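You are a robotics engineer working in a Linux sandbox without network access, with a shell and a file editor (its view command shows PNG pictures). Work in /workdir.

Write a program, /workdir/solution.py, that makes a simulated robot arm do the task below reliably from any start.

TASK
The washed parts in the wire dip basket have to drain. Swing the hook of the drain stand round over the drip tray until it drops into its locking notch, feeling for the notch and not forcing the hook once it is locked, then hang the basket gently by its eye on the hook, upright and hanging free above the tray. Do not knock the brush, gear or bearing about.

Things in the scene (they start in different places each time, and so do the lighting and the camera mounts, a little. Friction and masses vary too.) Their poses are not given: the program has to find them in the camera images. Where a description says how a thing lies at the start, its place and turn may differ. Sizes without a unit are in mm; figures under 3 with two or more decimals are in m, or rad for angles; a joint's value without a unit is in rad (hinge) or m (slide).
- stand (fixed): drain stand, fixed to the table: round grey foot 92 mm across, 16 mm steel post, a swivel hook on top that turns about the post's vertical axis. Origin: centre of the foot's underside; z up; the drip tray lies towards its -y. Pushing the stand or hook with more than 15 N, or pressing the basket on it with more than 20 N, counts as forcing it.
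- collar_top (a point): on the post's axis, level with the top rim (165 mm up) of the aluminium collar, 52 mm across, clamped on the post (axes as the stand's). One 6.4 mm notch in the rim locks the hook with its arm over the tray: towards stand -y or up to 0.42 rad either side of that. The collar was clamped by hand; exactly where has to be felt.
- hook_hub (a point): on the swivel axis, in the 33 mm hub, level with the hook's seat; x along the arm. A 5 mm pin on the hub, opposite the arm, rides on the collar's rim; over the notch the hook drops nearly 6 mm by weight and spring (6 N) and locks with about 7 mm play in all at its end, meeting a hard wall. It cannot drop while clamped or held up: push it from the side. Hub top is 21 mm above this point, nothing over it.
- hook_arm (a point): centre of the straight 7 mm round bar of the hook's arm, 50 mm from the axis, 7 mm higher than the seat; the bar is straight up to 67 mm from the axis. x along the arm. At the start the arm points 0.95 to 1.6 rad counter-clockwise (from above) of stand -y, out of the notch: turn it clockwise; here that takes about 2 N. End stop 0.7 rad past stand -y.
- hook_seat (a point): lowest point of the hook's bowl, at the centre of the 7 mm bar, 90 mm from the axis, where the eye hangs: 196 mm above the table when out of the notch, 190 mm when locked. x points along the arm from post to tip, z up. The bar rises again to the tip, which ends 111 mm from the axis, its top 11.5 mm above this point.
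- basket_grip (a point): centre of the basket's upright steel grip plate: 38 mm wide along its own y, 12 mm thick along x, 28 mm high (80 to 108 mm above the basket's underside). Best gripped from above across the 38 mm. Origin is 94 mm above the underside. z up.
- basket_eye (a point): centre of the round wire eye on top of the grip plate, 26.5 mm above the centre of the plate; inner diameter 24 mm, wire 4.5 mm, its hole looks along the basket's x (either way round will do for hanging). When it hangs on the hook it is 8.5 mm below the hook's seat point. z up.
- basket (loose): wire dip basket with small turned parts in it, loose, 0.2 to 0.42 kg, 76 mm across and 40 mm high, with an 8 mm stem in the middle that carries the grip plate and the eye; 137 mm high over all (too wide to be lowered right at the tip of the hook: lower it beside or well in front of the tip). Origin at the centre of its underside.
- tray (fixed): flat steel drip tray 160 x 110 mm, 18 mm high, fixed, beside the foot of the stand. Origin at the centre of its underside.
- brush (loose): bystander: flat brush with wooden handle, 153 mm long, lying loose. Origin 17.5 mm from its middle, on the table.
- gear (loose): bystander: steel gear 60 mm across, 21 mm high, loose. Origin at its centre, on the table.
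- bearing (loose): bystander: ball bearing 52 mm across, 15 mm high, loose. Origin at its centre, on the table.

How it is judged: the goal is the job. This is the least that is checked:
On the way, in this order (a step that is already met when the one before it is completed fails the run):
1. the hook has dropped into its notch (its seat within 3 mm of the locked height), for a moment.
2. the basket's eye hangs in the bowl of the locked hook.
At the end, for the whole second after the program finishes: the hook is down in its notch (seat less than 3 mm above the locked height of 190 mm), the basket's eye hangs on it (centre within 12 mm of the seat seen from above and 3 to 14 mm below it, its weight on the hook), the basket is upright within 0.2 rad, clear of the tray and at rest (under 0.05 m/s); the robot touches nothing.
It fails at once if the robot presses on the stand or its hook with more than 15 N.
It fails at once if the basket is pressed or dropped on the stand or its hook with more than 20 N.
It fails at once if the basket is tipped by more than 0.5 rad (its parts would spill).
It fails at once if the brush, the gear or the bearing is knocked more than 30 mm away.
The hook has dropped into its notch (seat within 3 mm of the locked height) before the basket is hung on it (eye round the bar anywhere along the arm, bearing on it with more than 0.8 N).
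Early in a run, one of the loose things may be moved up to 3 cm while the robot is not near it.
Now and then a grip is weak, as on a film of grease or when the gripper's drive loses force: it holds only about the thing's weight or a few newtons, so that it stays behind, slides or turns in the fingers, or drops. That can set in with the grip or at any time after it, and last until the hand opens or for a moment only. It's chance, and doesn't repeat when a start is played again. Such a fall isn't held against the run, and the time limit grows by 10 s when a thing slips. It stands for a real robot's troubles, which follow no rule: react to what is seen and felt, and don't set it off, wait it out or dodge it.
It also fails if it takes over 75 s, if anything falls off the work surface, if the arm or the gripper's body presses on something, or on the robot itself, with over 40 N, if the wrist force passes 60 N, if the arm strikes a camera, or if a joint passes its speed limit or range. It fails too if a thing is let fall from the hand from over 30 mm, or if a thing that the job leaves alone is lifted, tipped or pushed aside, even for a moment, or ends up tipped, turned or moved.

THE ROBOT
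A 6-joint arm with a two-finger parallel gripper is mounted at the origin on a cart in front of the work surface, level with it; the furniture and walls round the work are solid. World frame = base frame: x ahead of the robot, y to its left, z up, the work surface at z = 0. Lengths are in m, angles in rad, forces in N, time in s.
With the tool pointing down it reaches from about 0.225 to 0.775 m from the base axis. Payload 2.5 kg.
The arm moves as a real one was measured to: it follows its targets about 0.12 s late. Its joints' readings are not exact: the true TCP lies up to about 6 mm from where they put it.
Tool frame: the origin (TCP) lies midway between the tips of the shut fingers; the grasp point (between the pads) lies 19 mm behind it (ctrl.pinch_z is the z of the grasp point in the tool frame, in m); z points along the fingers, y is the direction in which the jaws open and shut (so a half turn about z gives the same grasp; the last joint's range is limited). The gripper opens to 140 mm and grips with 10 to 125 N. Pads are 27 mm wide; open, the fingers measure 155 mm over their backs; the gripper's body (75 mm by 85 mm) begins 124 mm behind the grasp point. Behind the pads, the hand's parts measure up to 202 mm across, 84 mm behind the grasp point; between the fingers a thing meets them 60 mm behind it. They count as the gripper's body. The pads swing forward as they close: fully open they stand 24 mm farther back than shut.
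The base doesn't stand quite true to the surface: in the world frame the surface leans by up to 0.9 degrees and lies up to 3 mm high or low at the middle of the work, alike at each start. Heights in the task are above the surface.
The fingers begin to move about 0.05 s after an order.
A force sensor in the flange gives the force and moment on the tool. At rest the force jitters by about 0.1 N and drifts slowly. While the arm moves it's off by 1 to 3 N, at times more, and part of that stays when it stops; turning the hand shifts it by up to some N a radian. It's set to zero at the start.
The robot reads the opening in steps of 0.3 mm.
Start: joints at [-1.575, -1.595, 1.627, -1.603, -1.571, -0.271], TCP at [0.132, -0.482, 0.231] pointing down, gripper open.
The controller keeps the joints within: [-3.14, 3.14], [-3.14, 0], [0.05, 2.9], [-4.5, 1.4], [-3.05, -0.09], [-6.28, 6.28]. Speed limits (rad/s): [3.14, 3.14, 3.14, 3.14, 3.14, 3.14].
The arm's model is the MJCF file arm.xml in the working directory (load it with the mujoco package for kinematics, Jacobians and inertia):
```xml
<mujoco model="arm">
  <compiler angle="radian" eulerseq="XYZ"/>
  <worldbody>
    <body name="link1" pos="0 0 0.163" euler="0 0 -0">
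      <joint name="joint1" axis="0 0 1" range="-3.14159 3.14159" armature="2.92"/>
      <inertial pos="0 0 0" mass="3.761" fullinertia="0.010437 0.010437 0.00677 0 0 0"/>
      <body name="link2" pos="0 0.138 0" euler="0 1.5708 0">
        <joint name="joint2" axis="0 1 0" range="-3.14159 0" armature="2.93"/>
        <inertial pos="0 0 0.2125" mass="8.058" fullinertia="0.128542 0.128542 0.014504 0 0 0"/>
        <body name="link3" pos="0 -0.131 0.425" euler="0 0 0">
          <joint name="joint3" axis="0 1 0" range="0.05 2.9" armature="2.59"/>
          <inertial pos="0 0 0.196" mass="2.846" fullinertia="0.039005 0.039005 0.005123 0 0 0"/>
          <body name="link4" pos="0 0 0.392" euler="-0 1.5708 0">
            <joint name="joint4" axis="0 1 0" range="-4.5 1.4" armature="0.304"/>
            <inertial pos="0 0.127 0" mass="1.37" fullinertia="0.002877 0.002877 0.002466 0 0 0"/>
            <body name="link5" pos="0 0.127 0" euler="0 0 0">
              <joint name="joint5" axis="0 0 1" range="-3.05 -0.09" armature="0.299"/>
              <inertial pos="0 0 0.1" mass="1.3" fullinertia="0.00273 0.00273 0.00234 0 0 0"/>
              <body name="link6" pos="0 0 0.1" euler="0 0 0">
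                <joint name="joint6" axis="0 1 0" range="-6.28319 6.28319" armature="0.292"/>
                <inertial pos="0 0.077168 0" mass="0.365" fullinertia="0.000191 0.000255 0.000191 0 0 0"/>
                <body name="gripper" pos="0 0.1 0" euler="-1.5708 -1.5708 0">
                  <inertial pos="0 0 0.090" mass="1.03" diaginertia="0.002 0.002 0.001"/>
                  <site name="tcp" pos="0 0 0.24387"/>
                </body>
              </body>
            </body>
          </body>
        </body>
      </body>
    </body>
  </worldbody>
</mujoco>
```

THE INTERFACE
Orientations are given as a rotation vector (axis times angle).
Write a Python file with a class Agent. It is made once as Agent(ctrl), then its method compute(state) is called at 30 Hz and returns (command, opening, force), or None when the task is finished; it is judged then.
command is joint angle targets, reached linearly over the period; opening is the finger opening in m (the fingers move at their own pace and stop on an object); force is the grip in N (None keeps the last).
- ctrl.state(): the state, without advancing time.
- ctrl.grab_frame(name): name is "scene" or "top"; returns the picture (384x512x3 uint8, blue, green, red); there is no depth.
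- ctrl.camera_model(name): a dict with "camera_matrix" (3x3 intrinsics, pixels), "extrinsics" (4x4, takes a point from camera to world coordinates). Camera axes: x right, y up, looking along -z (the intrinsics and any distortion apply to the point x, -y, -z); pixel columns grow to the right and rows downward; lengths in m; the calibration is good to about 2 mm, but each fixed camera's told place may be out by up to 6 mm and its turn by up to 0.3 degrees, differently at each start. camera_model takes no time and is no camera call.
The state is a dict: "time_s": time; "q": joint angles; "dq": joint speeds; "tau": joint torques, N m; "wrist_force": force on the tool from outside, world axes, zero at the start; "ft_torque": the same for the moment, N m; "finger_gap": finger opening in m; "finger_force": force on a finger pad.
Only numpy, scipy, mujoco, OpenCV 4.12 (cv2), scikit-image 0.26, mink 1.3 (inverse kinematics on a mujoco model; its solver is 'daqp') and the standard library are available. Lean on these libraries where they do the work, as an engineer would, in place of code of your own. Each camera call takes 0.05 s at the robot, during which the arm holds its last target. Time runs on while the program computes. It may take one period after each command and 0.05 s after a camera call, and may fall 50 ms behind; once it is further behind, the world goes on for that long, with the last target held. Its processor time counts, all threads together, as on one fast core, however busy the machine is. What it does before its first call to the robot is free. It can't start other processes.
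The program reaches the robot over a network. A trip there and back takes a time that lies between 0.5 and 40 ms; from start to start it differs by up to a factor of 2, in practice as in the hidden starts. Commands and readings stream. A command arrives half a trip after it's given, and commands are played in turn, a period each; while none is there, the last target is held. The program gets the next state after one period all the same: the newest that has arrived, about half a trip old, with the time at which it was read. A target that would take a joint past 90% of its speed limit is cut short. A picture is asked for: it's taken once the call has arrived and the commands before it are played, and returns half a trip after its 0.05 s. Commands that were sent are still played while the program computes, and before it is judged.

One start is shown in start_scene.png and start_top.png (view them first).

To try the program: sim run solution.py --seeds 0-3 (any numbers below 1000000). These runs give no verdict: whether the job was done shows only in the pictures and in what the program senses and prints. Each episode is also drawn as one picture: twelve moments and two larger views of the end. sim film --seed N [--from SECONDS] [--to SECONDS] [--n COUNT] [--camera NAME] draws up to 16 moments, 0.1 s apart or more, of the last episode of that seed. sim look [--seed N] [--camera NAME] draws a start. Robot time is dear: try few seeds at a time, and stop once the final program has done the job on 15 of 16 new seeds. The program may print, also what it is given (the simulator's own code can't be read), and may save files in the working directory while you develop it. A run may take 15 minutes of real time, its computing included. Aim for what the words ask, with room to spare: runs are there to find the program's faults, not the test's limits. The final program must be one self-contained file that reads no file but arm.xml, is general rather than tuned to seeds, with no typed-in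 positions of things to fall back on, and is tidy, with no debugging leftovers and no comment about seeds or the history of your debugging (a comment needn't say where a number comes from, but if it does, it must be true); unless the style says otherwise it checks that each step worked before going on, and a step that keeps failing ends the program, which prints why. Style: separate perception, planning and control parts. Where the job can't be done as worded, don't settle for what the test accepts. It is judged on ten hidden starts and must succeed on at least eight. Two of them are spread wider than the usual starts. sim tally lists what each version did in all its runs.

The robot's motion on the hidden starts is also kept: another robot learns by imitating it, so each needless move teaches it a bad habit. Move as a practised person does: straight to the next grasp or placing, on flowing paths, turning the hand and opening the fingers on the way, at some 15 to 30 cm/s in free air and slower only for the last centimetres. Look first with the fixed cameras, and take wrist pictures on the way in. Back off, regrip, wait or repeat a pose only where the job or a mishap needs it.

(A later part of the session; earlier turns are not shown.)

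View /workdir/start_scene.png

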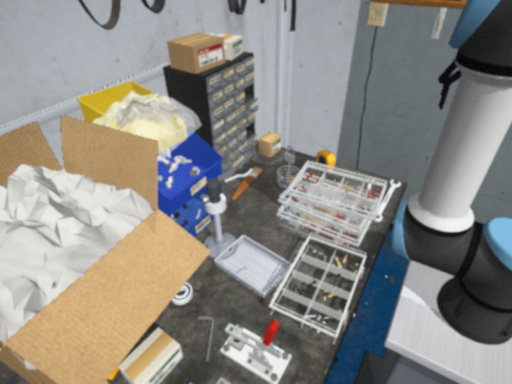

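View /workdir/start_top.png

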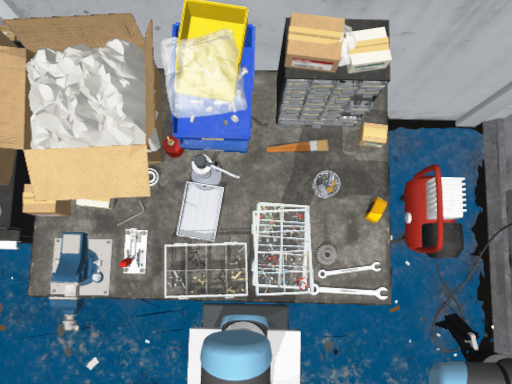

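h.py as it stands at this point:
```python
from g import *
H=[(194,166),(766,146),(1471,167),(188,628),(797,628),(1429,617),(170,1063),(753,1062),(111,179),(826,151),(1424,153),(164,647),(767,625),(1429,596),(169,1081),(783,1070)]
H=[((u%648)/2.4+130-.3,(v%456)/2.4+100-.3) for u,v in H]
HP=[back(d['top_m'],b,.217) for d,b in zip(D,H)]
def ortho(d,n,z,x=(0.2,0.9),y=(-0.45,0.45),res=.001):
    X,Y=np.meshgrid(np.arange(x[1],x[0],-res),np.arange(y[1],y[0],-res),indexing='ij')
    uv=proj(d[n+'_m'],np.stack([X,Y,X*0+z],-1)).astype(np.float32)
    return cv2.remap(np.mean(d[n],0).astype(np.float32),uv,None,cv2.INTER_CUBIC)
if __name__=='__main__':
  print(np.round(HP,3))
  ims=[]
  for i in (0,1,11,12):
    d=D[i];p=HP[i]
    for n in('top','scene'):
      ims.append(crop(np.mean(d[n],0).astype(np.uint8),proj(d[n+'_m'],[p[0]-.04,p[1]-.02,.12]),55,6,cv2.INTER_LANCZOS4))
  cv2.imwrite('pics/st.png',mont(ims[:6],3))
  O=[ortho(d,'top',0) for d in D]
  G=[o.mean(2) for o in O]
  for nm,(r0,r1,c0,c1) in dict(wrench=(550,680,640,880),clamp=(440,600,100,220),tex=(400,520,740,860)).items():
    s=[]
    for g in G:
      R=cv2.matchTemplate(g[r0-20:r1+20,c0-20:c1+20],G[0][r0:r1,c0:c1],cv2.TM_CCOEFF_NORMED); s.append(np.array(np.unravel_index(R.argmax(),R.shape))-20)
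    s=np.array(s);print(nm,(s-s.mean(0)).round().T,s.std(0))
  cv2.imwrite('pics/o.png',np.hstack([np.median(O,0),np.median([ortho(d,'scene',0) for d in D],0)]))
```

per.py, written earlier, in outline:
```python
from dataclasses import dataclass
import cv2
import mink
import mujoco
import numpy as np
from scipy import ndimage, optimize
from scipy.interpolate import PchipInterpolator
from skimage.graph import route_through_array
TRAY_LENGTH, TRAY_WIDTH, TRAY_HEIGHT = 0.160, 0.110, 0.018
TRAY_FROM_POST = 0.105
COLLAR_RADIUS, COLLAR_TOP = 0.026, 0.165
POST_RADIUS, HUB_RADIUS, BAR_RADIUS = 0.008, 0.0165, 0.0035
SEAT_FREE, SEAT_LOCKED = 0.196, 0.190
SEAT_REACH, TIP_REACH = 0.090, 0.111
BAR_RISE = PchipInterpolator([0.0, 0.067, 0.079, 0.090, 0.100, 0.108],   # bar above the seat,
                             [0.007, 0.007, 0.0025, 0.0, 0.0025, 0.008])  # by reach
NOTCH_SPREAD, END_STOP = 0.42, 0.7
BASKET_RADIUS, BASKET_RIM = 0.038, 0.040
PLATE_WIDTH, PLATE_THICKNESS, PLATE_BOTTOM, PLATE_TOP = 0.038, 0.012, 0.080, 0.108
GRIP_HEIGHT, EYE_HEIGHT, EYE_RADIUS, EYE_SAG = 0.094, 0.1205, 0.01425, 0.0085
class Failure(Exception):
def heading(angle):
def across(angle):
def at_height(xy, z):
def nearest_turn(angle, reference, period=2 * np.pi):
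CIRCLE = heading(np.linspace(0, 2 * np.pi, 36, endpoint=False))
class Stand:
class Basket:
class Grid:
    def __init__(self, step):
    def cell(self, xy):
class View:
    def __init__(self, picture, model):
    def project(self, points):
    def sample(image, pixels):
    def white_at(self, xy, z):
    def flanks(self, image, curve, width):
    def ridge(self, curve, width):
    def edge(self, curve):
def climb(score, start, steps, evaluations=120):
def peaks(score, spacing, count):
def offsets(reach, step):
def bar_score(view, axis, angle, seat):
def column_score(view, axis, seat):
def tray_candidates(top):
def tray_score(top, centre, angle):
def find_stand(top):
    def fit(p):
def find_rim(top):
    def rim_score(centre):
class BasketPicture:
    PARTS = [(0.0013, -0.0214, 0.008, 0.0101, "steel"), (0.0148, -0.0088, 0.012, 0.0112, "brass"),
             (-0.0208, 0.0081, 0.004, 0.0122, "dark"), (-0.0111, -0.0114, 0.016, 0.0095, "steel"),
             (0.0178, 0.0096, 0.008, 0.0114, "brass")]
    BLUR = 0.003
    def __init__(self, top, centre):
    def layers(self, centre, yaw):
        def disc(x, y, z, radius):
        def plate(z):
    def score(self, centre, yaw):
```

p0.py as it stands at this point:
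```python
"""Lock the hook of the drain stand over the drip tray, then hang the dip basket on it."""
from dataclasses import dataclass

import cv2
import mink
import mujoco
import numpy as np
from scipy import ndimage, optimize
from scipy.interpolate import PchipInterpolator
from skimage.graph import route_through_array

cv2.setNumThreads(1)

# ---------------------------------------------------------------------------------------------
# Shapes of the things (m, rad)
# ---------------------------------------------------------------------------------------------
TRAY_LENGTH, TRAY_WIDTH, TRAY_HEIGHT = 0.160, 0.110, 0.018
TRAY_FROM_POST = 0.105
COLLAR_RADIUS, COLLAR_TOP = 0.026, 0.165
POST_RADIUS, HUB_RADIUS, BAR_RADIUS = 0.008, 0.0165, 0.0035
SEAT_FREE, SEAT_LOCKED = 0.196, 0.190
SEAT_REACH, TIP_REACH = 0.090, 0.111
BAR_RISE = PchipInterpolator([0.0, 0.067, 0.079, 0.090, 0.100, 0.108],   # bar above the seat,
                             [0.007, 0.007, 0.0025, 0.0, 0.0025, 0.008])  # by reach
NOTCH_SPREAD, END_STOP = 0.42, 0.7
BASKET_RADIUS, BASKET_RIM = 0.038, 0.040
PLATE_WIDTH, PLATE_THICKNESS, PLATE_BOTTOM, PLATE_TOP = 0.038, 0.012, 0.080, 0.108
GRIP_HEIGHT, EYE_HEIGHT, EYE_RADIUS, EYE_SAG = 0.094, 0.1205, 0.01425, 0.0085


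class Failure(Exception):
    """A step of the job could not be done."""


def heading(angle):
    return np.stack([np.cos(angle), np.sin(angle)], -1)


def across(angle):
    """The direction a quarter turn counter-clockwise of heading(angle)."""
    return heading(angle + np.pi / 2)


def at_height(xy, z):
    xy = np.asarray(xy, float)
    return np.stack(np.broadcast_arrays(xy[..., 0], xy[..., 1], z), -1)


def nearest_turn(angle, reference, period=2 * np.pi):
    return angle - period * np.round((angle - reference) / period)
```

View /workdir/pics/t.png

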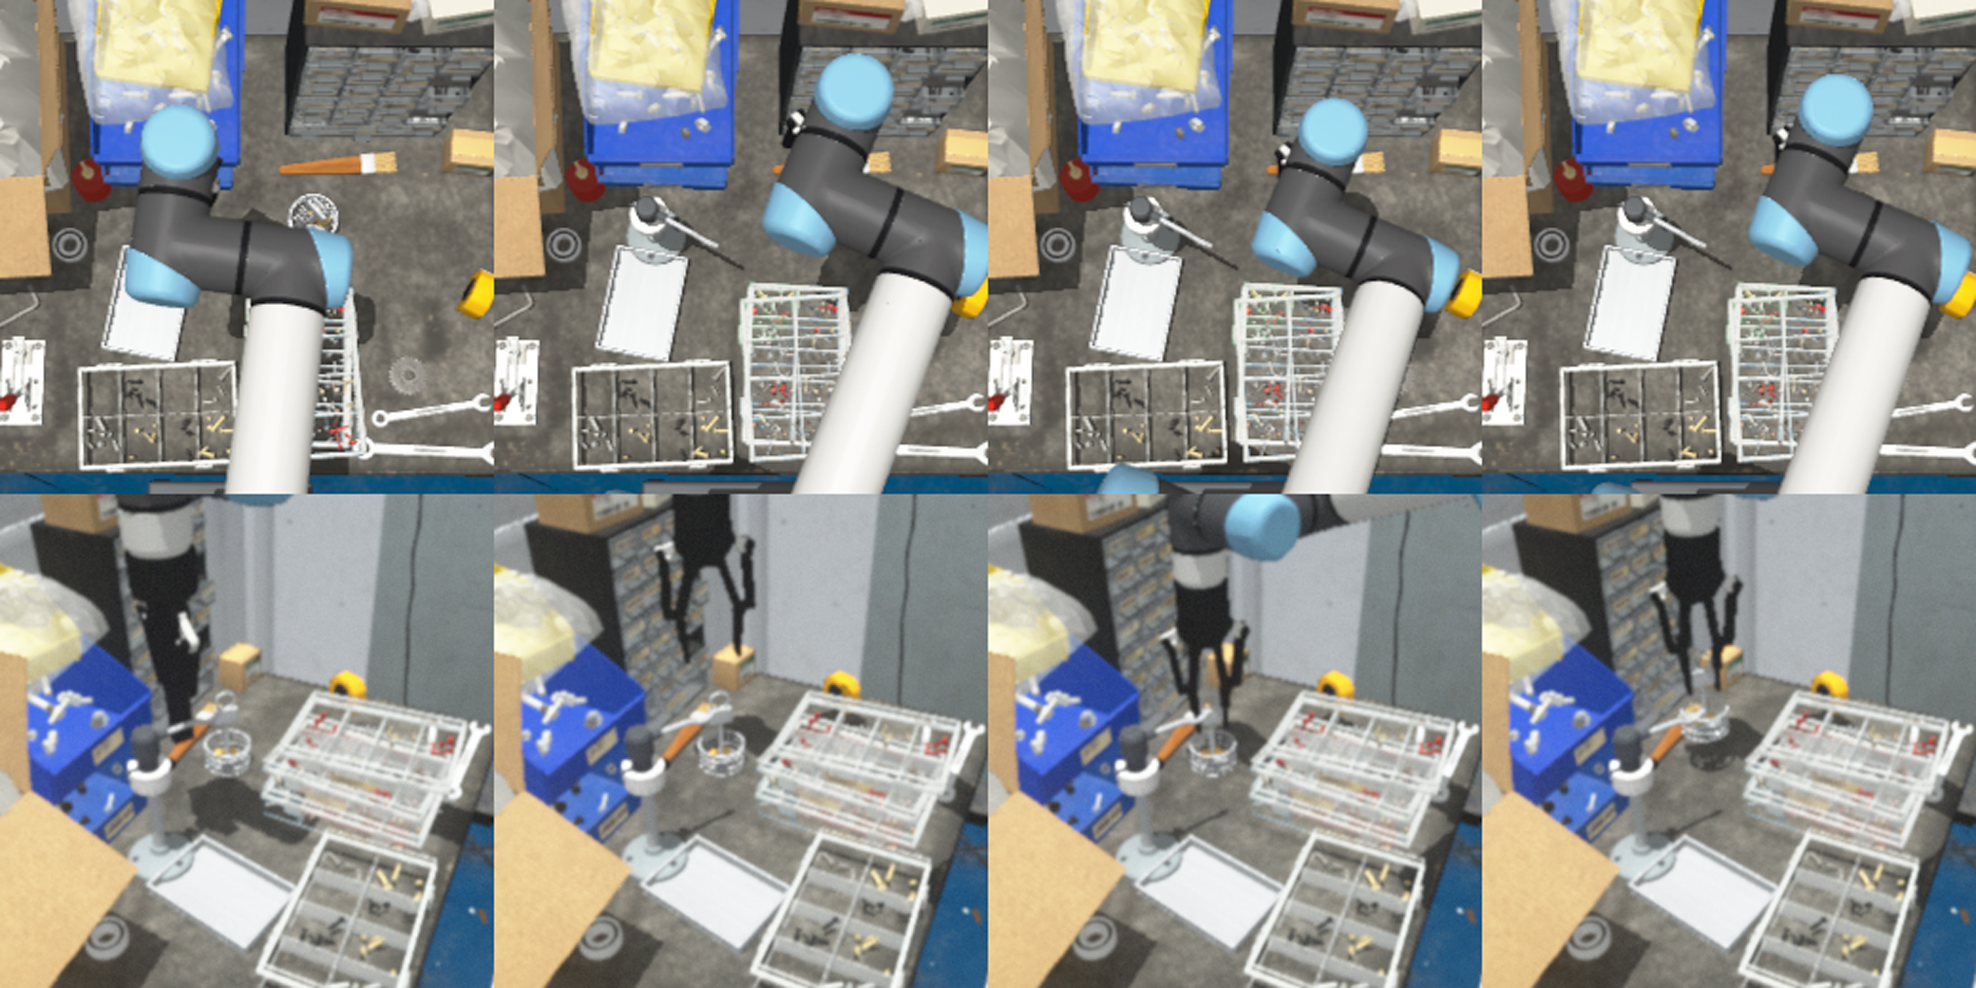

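```bash
cd /workdir; sim film --seed 14 --from 12.4 --to 13.03 --n 4 --camera scene; cat > t4.py <<'E'
from h import *
d=D[14]
a=cv2.resize(np.mean(d['top'],0).astype(np.uint8)[0:200,130:410],None,fx=4,fy=4,interpolation=cv2.INTER_CUBIC)
b=cv2.resize(np.mean(d['scene'],0).astype(np.uint8)[30:230,80:300],None,fx=4,fy=4,interpolation=cv2.INTER_CUBIC)
cv2.imwrite('pics/t.png',np.hstack([a,b]))
E
python3 t4.py; ls -t pics | head -3
```

View /workdir/pics/t.png

```text
picture: /workdir/pics/part_0_14.png
t.png
part_0_14.png
film_18_0.png
```

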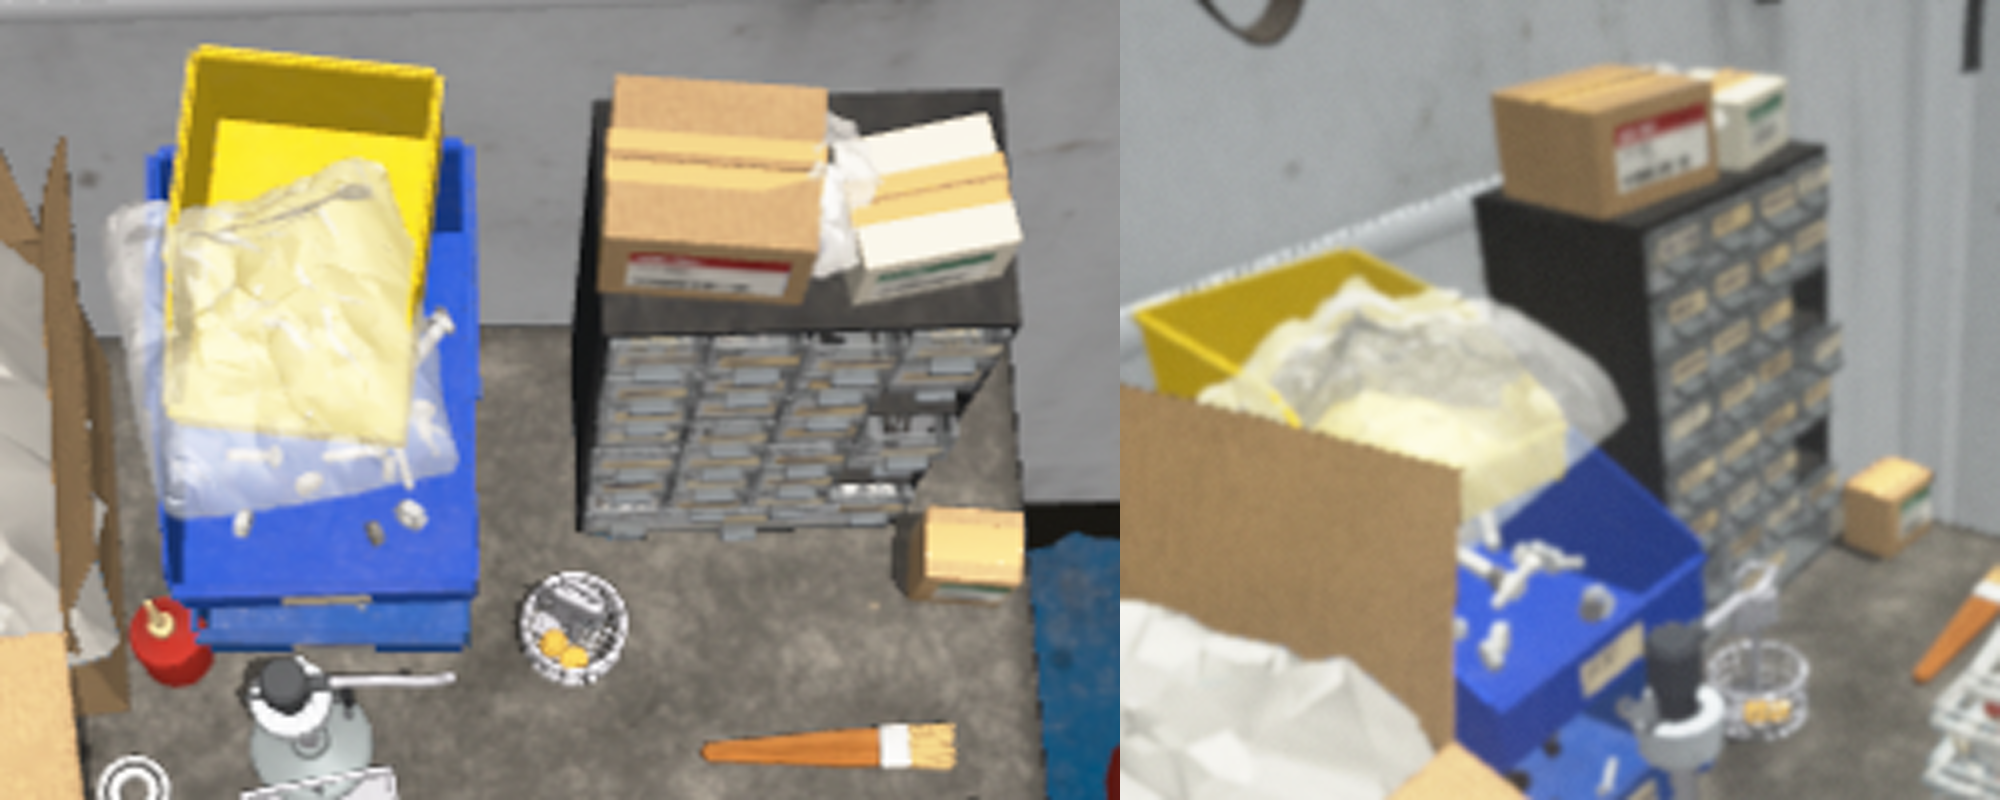

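View /workdir/pics/part_0_14.png

```bash
cd /workdir; cat > t4.py <<'E'
from h import *
d=D[14]
for n,a,b in [('bin front',(478,585),(1703,548)),('bin top',(480,395),(1600,447)),('cab top front',(605,335),(1645,232)),('cab top back',(595,102),(1474,200)),('box',(600,238),(1607,112)),('yellow',(405,442),(1565,415)),('bag',(457,468),(1627,418))]:
    a=(a[0]/4+130-.4,a[1]/4-.4);b=((b[0]-1120)/4+80-.4,b[1]/4+30-.4)
    z=min(np.arange(0,.6,.001),key=lambda z:np.linalg.norm(back(d['top_m'],a,z)-back(d['scene_m'],b,z)))
    print(n,back(d['top_m'],a,z).round(3),back(d['scene_m'],b,z).round(3))
E
python3 t4.py
```

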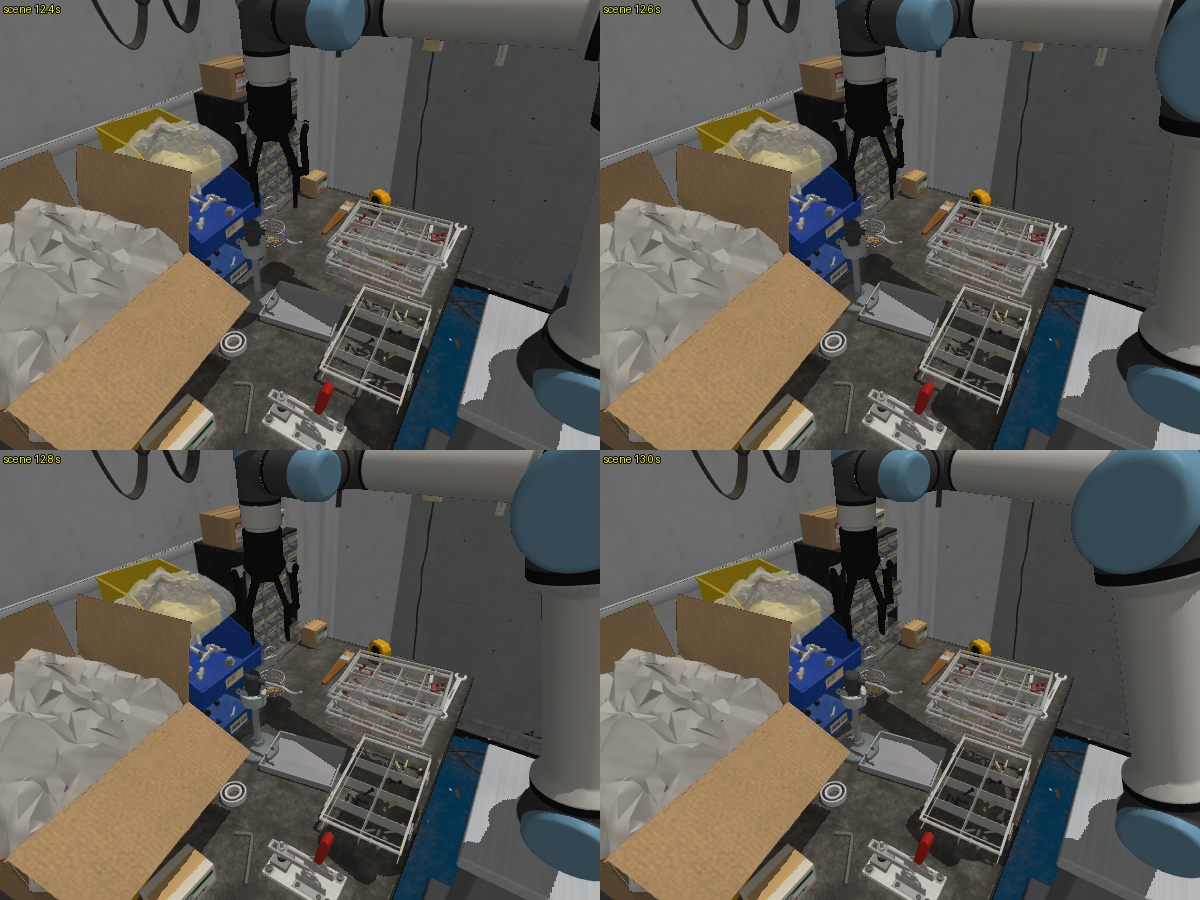

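```text
bin front [0.661 0.003 0.195] [0.663 0.004 0.195]
bin top [ 0.776 -0.002  0.24 ] [ 0.757 -0.013  0.24 ]
cab top front [ 0.757 -0.076  0.369] [ 0.753 -0.08   0.369]
cab top back [ 0.905 -0.075  0.372] [ 0.901 -0.076  0.372]
box [ 0.781 -0.07   0.444] [ 0.77  -0.076  0.444]
yellow [0.724 0.045 0.295] [0.728 0.047 0.295]
bag [0.71  0.013 0.283] [0.708 0.012 0.283]
```

```bash
cd /workdir; cat > p3.py <<'E'


def find_axis_from_side(scene, stand):
    """Where the scene camera, with its own mounting error, sees the stand's axis."""
    def fit(axis):
        return column_score(scene, axis, SEAT_FREE) + bar_score(scene, axis, stand.hook_angle, SEAT_FREE)

    axes = stand.axis + offsets(0.03, 0.0025).reshape(-1, 2)
    return climb(fit, axes[fit(axes).argmax()], [0.001, 0.001], 30)[0]


def find_turned_hook(scene, axis, angle):
    """Direction of the hook, known to be near `angle`, and how far it has dropped."""
    def fit(p):
        return bar_score(scene, axis, p[..., 0], SEAT_FREE - p[..., 1])

    trials = np.stack(np.mgrid[angle - 0.25:angle + 0.25:0.02, -0.002:0.009:0.001], -1).reshape(-1, 2)
    return climb(fit, trials[fit(trials).argmax()], [0.01, 0.0005], 40)[0]


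class Clutter:
    """Distances to the boxes and bins that stand about on the bench."""
    LOW, HIGH = 0.05, 0.18

    def __init__(self, top, stand, basket):
        self.grid = Grid(0.005)
        colour = top.colour
        coloured = np.ptp(colour, axis=2) > 0.36 * colour.max(axis=2)
        lines = cv2.morphologyEx(top.white, cv2.MORPH_TOPHAT, np.ones((5, 5))) > 0.2
        busy = (coloured | lines).astype(np.uint8)
        along, side = heading(stand.tray_angle), across(stand.tray_angle)
        tray = [stand.axis + (TRAY_FROM_POST + i * TRAY_LENGTH / 2) * along + j * TRAY_WIDTH / 2 * side
                for i in (-1, 1) for j in (-1, 1)]
        hook = stand.axis + np.outer([0, TIP_REACH], heading(stand.hook_angle))
        for outline, heights in ((tray, [0, TRAY_HEIGHT]), (hook, [SEAT_FREE]),
                                 (stand.axis + FOOT_RADIUS * CIRCLE, [0]),
                                 (stand.axis + COLLAR_RADIUS * CIRCLE, [0, COLLAR_TOP]),
                                 (basket.centre + BASKET_RADIUS * CIRCLE, [0, BASKET_RIM])):
            corners = top.project(np.vstack([at_height(outline, z) for z in heights]))
            hull = cv2.convexHull(np.round(corners).astype(np.int32))
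            cv2.fillConvexPoly(busy, hull, 0)
            cv2.polylines(busy, [hull], True, 0, 5)
        busy = ndimage.binary_fill_holes(cv2.morphologyEx(busy, cv2.MORPH_CLOSE, np.ones((5, 5))))
        # What is narrower than a box is a flat thing such as the brush.
        boxes = cv2.morphologyEx(busy.astype(np.float32), cv2.MORPH_OPEN, np.ones((23, 23)))
        low, high = (top.sample(boxes, top.project(at_height(self.grid.xy, z))) > 0.5
                     for z in (self.LOW, self.HIGH))
        self.low, self.high = (self.grid.step * (ndimage.distance_transform_edt(~taken)
                                                 - ndimage.distance_transform_edt(taken) + taken - 0.5)
                               for taken in (low, low & high))

    def room(self, field, xy):
        cells = (np.asarray(xy) - self.grid.xy[0, 0]) / self.grid.step
        return ndimage.map_coordinates(field, np.moveaxis(cells, -1, 0), order=1, mode="nearest")
E
sed -i 's/^POST_RADIUS, HUB_RADIUS, BAR_RADIUS = 0.008/FOOT_RADIUS, HUB_RADIUS, BAR_RADIUS = 0.046/' p0.py
cat p0.py p1.py p2.py p3.py > per.py; cat > t5.py <<'E'
from h import *
from per import *
import time
ims=[]
for i,d in enumerate(D):
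    v=View(d['top'][0],d['top_m']);s=find_stand(v);b=find_basket(v);t=time.time();c=Clutter(v,s,b);t1=time.time()
    a=find_axis_from_side(View(d['scene'][0],d['scene_m']),s);print(i,((a-s.axis)*1e3).round(1),round(t1-t,3),round(time.time()-t1,3))
    im=v.sample(v.colour,v.project(at_height(c.grid.xy,.05)));im[c.low<0]=im[c.low<0]*.5+[0,110,0];im[c.high<0]=im[c.high<0]*.6+[0,0,110]
    ims.append(cv2.resize(im[::-1,::-1].clip(0,255).astype(np.uint8),None,fx=2,fy=2))
cv2.imwrite('pics/t.png',mont(ims,4))
E
python3 t5.py | grep -v DBG
```

View /workdir/pics/t.png

```text
0 [-6.1 -7.7] 0.047 0.05
1 [ 7.5 -8.3] 0.051 0.062
2 [-9.1  3.7] 0.054 0.055
3 [5.2 0.4] 0.059 0.063
4 [10.4 -8. ] 0.051 0.054
5 [11. -8.] 0.052 0.052
6 [ 8.8 -5.6] 0.047 0.042
7 [-3.6 -1.8] 0.055 0.051
8 [ 9.8 -6.2] 0.05 0.054
9 [-7.8 -5.1] 0.053 0.059
10 [ 4.3 -8.7] 0.048 0.054
11 [ 6.4 -4.2] 0.048 0.049
12 [ 2.3 -9. ] 0.047 0.05
13 [-3.2 -9.4] 0.046 0.048
14 [ 4.7 -9.5] 0.048 0.051
15 [-2.9 -7.8] 0.046 0.05
```

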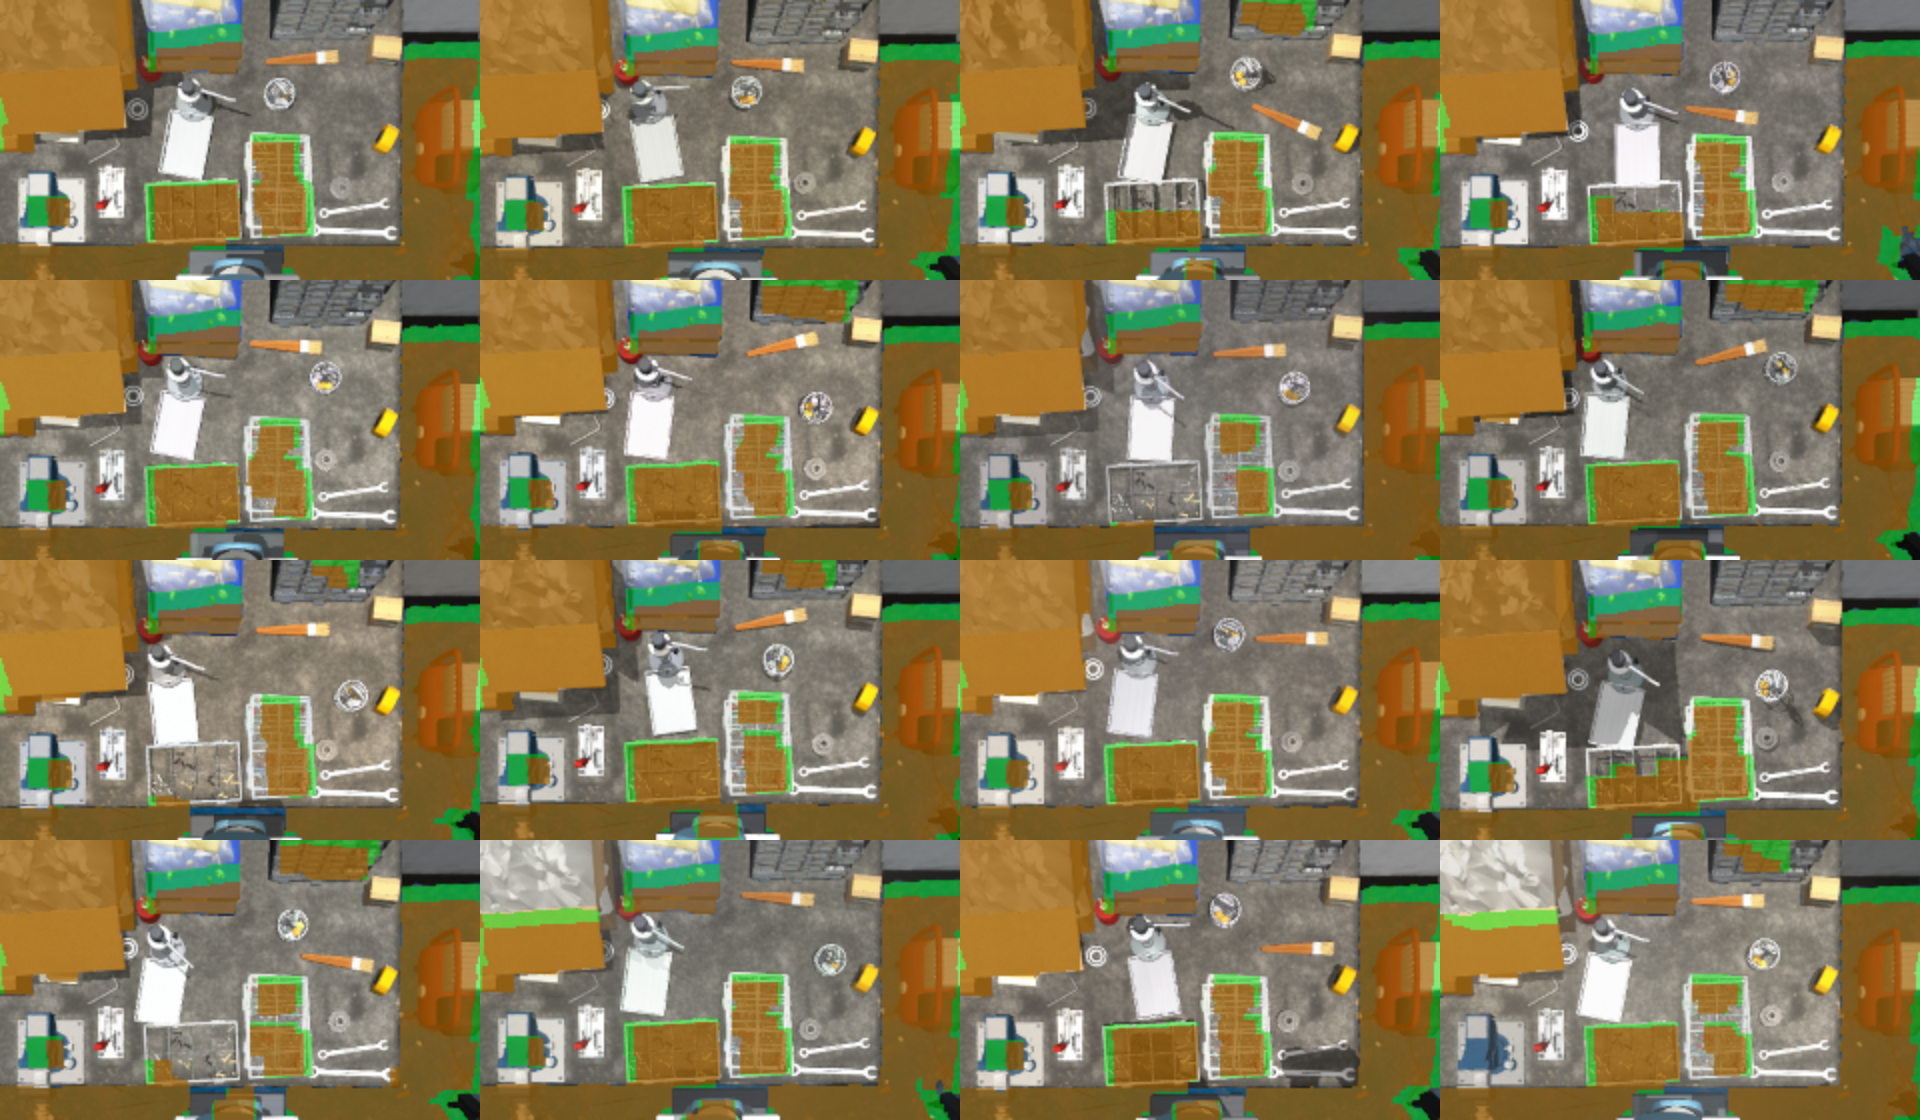

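```bash
cd /workdir; sed -i 's/lines = cv2.morphologyEx(top.white, cv2.MORPH_TOPHAT, np.ones((5, 5))) > 0.2/lines = cv2.morphologyEx(top.white, cv2.MORPH_GRADIENT, np.ones((3, 3))) > 0.15/; s/busy = ndimage.binary_fill_holes(cv2.morphologyEx(busy, cv2.MORPH_CLOSE, np.ones((5, 5))))/busy = remove_small_holes(cv2.morphologyEx(busy, cv2.MORPH_CLOSE, np.ones((3, 3))) > 0, 150)/' p3.py; sed -i 's/^from skimage.graph.*/&\nfrom skimage.morphology import remove_small_holes/' p0.py; cat p0.py p1.py p2.py p3.py > per.py; python3 t5.py >/dev/null
cat > t6.py <<'E'
from h import *
from per import *
rows=[]
def dz(v,sc,pt,ps,z):
    a=(pt-v.pose[:2,3])/(z-v.pose[2,3]);b=(ps-sc.pose[:2,3])/(z-sc.pose[2,3]);return (ps-pt)@(a-b)/((a-b)@(a-b))
for i,d in enumerate(D):
    v=View(d['top'][0],d['top_m']);sc=View(d['scene'][0],d['scene_m']);s=find_stand(v);b=find_basket(v)
    a=find_axis_from_side(sc,s)
    f=lambda c: sc.ridge(at_height(c[...,None,:]+.037*CIRCLE,.04),1.5)
    g=b.centre+offsets(.025,.002).reshape(-1,2);c,q=climb(f,g[f(g).argmax()],[.001,.001])
    r=[dz(v,sc,s.axis,a,.19),dz(v,sc,b.centre,c,.04) if q>.3 else np.nan]
    T=ortho(d,'top',0).mean(2);S=ortho(d,'scene',0).mean(2);hp=lambda g:cv2.GaussianBlur(g,(0,0),2)-cv2.GaussianBlur(g,(0,0),10);T=hp(T);S=hp(S)
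    for (x,y) in[(.48,.34),(.48,.05),(.58,-.04),(.68,-.3),(.42,.26)]:
        r0,c0=int((.9-x)*1e3),int((.45-y)*1e3);h=32
        R=cv2.matchTemplate(S[r0-h-25:r0+h+25,c0-h-25:c0+h+25],T[r0-h:r0+h,c0-h:c0+h],cv2.TM_CCOEFF_NORMED);o=-(np.array(np.unravel_index(R.argmax(),R.shape))-25)*1e-3
        r.append(dz(v,sc,np.array([x,y]),np.array([x,y])+o,0) if R.max()>.6 else np.nan)
    rows.append(r)
print((np.array(rows)*1e3).round(1));print(np.nanmedian(rows,0)*1e3,np.nanmedian(np.array(rows)-np.array(rows)[:,:1],0)*1e3)
E
python3 t6.py | grep -v DBG
```

View /workdir/pics/t.png

```text
[[  2.8  -0.6   6.1  12.3  -2.2   nan   8.4]
 [  8.5   6.3  18.    9.3   7.4   2.2  14.6]
 [ -6.1 -10.6  -4.6  16.  -10.8 -13.4  22.9]
 [  1.6   1.3   6.3  -4.3   7.    nan   2.3]
 [  9.4   8.1  13.4   9.1   8.3   nan  26.6]
 [  9.4   nan  14.2   5.3   6.6   6.9  23.2]
 [  6.9   2.3   7.6  17.    3.9   nan  11. ]
 [ -0.4   nan   5.8  -3.7  -4.    nan  15.2]
 [  8.4   nan  15.9   7.    6.6   7.1  14.9]
 [  0.5  -3.   -4.9  -3.9  -3.4   nan  27.6]
 [  7.1   4.6  11.7   2.9   3.7  13.9  19.8]
 [  5.3   nan  10.3  10.3   4.9   nan  13.9]
 [  7.4   8.   17.    7.1   7.2   nan  25.2]
 [  5.    nan  -4.    2.5   3.1   2.8  21.2]
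 [  7.8   nan  16.7   1.    3.7   0.2   9.7]
 [  3.9   nan  15.6   2.4   1.5  -1.8  22.8]]
[ 6.07674028  2.33709013 10.99963834  6.14216062  3.79343062  2.49641234
 17.50303124] [ 0.         -2.55431058  4.71843212 -1.44640856 -2.57250384 -4.06730789
 13.27670614]
/workdir/per.py:350: FutureWarning: Parameter `area_threshold` is deprecated since version 0.26.0 and will be removed in 2.0.0 (or later). To avoid this warning, please use the parameter `max_size` instead. For more details, see the documentation of `remove_small_holes`. Note that the new threshold removes objects smaller than **or equal to** its value, while the previous parameter only removed smaller ones.
  busy = remove_small_holes(cv2.morphologyEx(busy, cv2.MORPH_CLOSE, np.ones((3, 3))) > 0, 150)
/workdir/per.py:350: FutureWarning: Parameter `area_threshold` is deprecated since version 0.26.0 and will be removed in 2.0.0 (or later). To avoid this warning, please use the parameter `max_size` instead. For more details, see the documentation of `remove_small_holes`. Note that the new threshold removes objects smaller than **or equal to** its value, while the previous parameter only removed smaller ones.
  busy = remove_small_holes(cv2.morphologyEx(busy, cv2.MORPH_CLOSE, np.ones((3, 3))) > 0, 150)
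/workdir/per.py:350: FutureWarning: Parameter `area_threshold` is deprecated since version 0.26.0 and will be removed in 2.0.0 (or later). To avoid this warning, please use the parameter `max_size` instead. For more details, see the documentation of `remove_small_holes`. Note that the new threshold removes objects smaller than **or equal to** its value, while the previous parameter only removed smaller ones.
  busy = remove_small_holes(cv2.morphologyEx(busy, cv2.MORPH_CLOSE, np.ones((3, 3))) > 0, 150)
/workdir/per.py:350: FutureWarning: Parameter `area_threshold` is deprecated since version 0.26.0 and will be removed in 2.0.0 (or later). To avoid this warning, please use the parameter `max_size` instead. For more details, see the documentation of `remove_small_holes`. Note that the new threshold removes objects smaller than **or equal to** its value, while the previous parameter only removed smaller ones.
  busy = remove_small_holes(cv2.morphologyEx(busy, cv2.MORPH_CLOSE, np.ones((3, 3))) > 0, 150)
/workdir/per.py:350: FutureWarning: Parameter `area_threshold` is deprecated since version 0.26.0 and will be removed in 2.0.0 (or later). To avoid this warning, please use the parameter `max_size` instead. For more details, see the documentation of `remove_small_holes`. Note that the new threshold removes objects smaller than **or equal to** its value, while the previous parameter only removed smaller ones.
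  busy = remove_small_holes(cv2.morphologyEx(busy, cv2.MORPH_CLOSE, np.ones((3, 3))) > 0, 150)
/workdir/per.py:350: FutureWarning: Parameter `area_threshold` is deprecated since version 0.26.0 and will be removed in 2.0.0 (or later). To avoid this warning, please use the parameter `max_size` instead. For more details, see the documentation of `remove_small_holes`. Note that the new threshold removes objects smaller than **or equal to** its value, while the previous parameter only removed smaller ones.
  busy = remove_small_holes(cv2.morphologyEx(busy, cv2.MORPH_CLOSE, np.ones((3, 3))) > 0, 150)
/workdir/per.py:350: FutureWarning: Parameter `area_threshold` is deprecated since version 0.26.0 and will be removed in 2.0.0 (or later). To avoid this warning, please use the parameter `max_size` instead. For more details, see the documentation of `remove_small_holes`. Note that the new threshold removes objects smaller than **or equal to** its value, while the previous parameter only removed smaller ones.
  busy = remove_small_holes(cv2.morphologyEx(busy, cv2.MORPH_CLOSE, np.ones((3, 3))) > 0, 150)
/workdir/per.py:350: FutureWarning: Parameter `area_threshold` is deprecated since version 0.26.0 and will be removed in 2.0.0 (or later). To avoid this warning, please use the parameter `max_size` instead. For more details, see the documentation of `remove_small_holes`. Note that the new threshold removes objects smaller than **or equal to** its value, while the previous parameter only removed smaller ones.
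  busy = remove_small_holes(cv2.morphologyEx(busy, cv2.MORPH_CLOSE, np.ones((3, 3))) > 0, 150)
/workdir/per.py:350: FutureWarning: Parameter `area_threshold` is deprecated since version 0.26.0 and will be removed in 2.0.0 (or later). To avoid this warning, please use the parameter `max_size` instead. For more details, see the documentation of `remove_small_holes`. Note that the new threshold removes objects smaller than **or equal to** its value, while the previous parameter only removed smaller ones.
  busy = remove_small_holes(cv2.morphologyEx(busy, cv2.MORPH_CLOSE, np.ones((3, 3))) > 0, 150)
/workdir/per.py:350: FutureWarning: Parameter `area_threshold` is deprecated since version 0.26.0 and will be removed in 2.0.0 (or later). To avoid this warning, please use the parameter `max_size` instead. For more details, see the documentation of `remove_small_holes`. Note that the new threshold removes objects smaller than **or equal to** its value, while the previous parameter only removed smaller ones.
  busy = remove_small_holes(cv2.morphologyEx(busy, cv2.MORPH_CLOSE, np.ones((3, 3))) > 0, 150)
/workdir/per.py:350: FutureWarning: Parameter `area_threshold` is deprecated since version 0.26.0 and will be removed in 2.0.0 (or later). To avoid this warning, please use the parameter `max_size` instead. For more details, see the documentation of `remove_small_holes`. Note that the new threshold removes objects smaller than **or equal to** its value, while the previous parameter only removed smaller ones.
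  busy = remove_small_holes(cv2.morphologyEx(busy, cv2.MORPH_CLOSE, np.ones((3, 3))) > 0, 150)
/workdir/per.py:350: FutureWarning: Parameter `area_threshold` is deprecated since version 0.26.0 and will be removed in 2.0.0 (or later). To avoid this warning, please use the parameter `max_size` instead. For more details, see the documentation of `remove_small_holes`. Note that the new threshold removes objects smaller than **or equal to** its value, while the previous parameter only removed smaller ones.
  busy = remove_small_holes(cv2.morphologyEx(busy, cv2.MORPH_CLOSE, np.ones((3, 3))) > 0, 150)
/workdir/per.py:350: FutureWarning: Parameter `area_threshold` is deprecated since version 0.26.0 and will be removed in 2.0.0 (or later). To avoid this warning, please use the parameter `max_size` instead. For more details, see the documentation of `remove_small_holes`. Note that the new threshold removes objects smaller than **or equal to** its value, while the previous parameter only removed smaller ones.
  busy = remove_small_holes(cv2.morphologyEx(busy, cv2.MORPH_CLOSE, np.ones((3, 3))) > 0, 150)
/workdir/per.py:350: FutureWarning: Parameter `area_threshold` is deprecated since version 0.26.0 and will be removed in 2.0.0 (or later). To avoid this warning, please use the parameter `max_size` instead. For more details, see the documentation of `remove_small_holes`. Note that the new threshold removes objects smaller than **or equal to** its value, while the previous parameter only removed smaller ones.
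  busy = remove_small_holes(cv2.morphologyEx(busy, cv2.MORPH_CLOSE, np.ones((3, 3))) > 0, 150)
/workdir/per.py:350: FutureWarning: Parameter `area_threshold` is deprecated since version 0.26.0 and will be removed in 2.0.0 (or later). To avoid this warning, please use the parameter `max_size` instead. For more details, see the documentation of `remove_small_holes`. Note that the new threshold removes objects smaller than **or equal to** its value, while the previous parameter only removed smaller ones.
  busy = remove_small_holes(cv2.morphologyEx(busy, cv2.MORPH_CLOSE, np.ones((3, 3))) > 0, 150)
/workdir/per.py:350: FutureWarning: Parameter `area_threshold` is deprecated since version 0.26.0 and will be removed in 2.0.0 (or later). To avoid this warning, please use the parameter `max_size` instead. For more details, see the documentation of `remove_small_holes`. Note that the new threshold removes objects smaller than **or equal to** its value, while the previous parameter only removed smaller ones.
  busy = remove_small_holes(cv2.morphologyEx(busy, cv2.MORPH_CLOSE, np.ones((3, 3))) > 0, 150)
```

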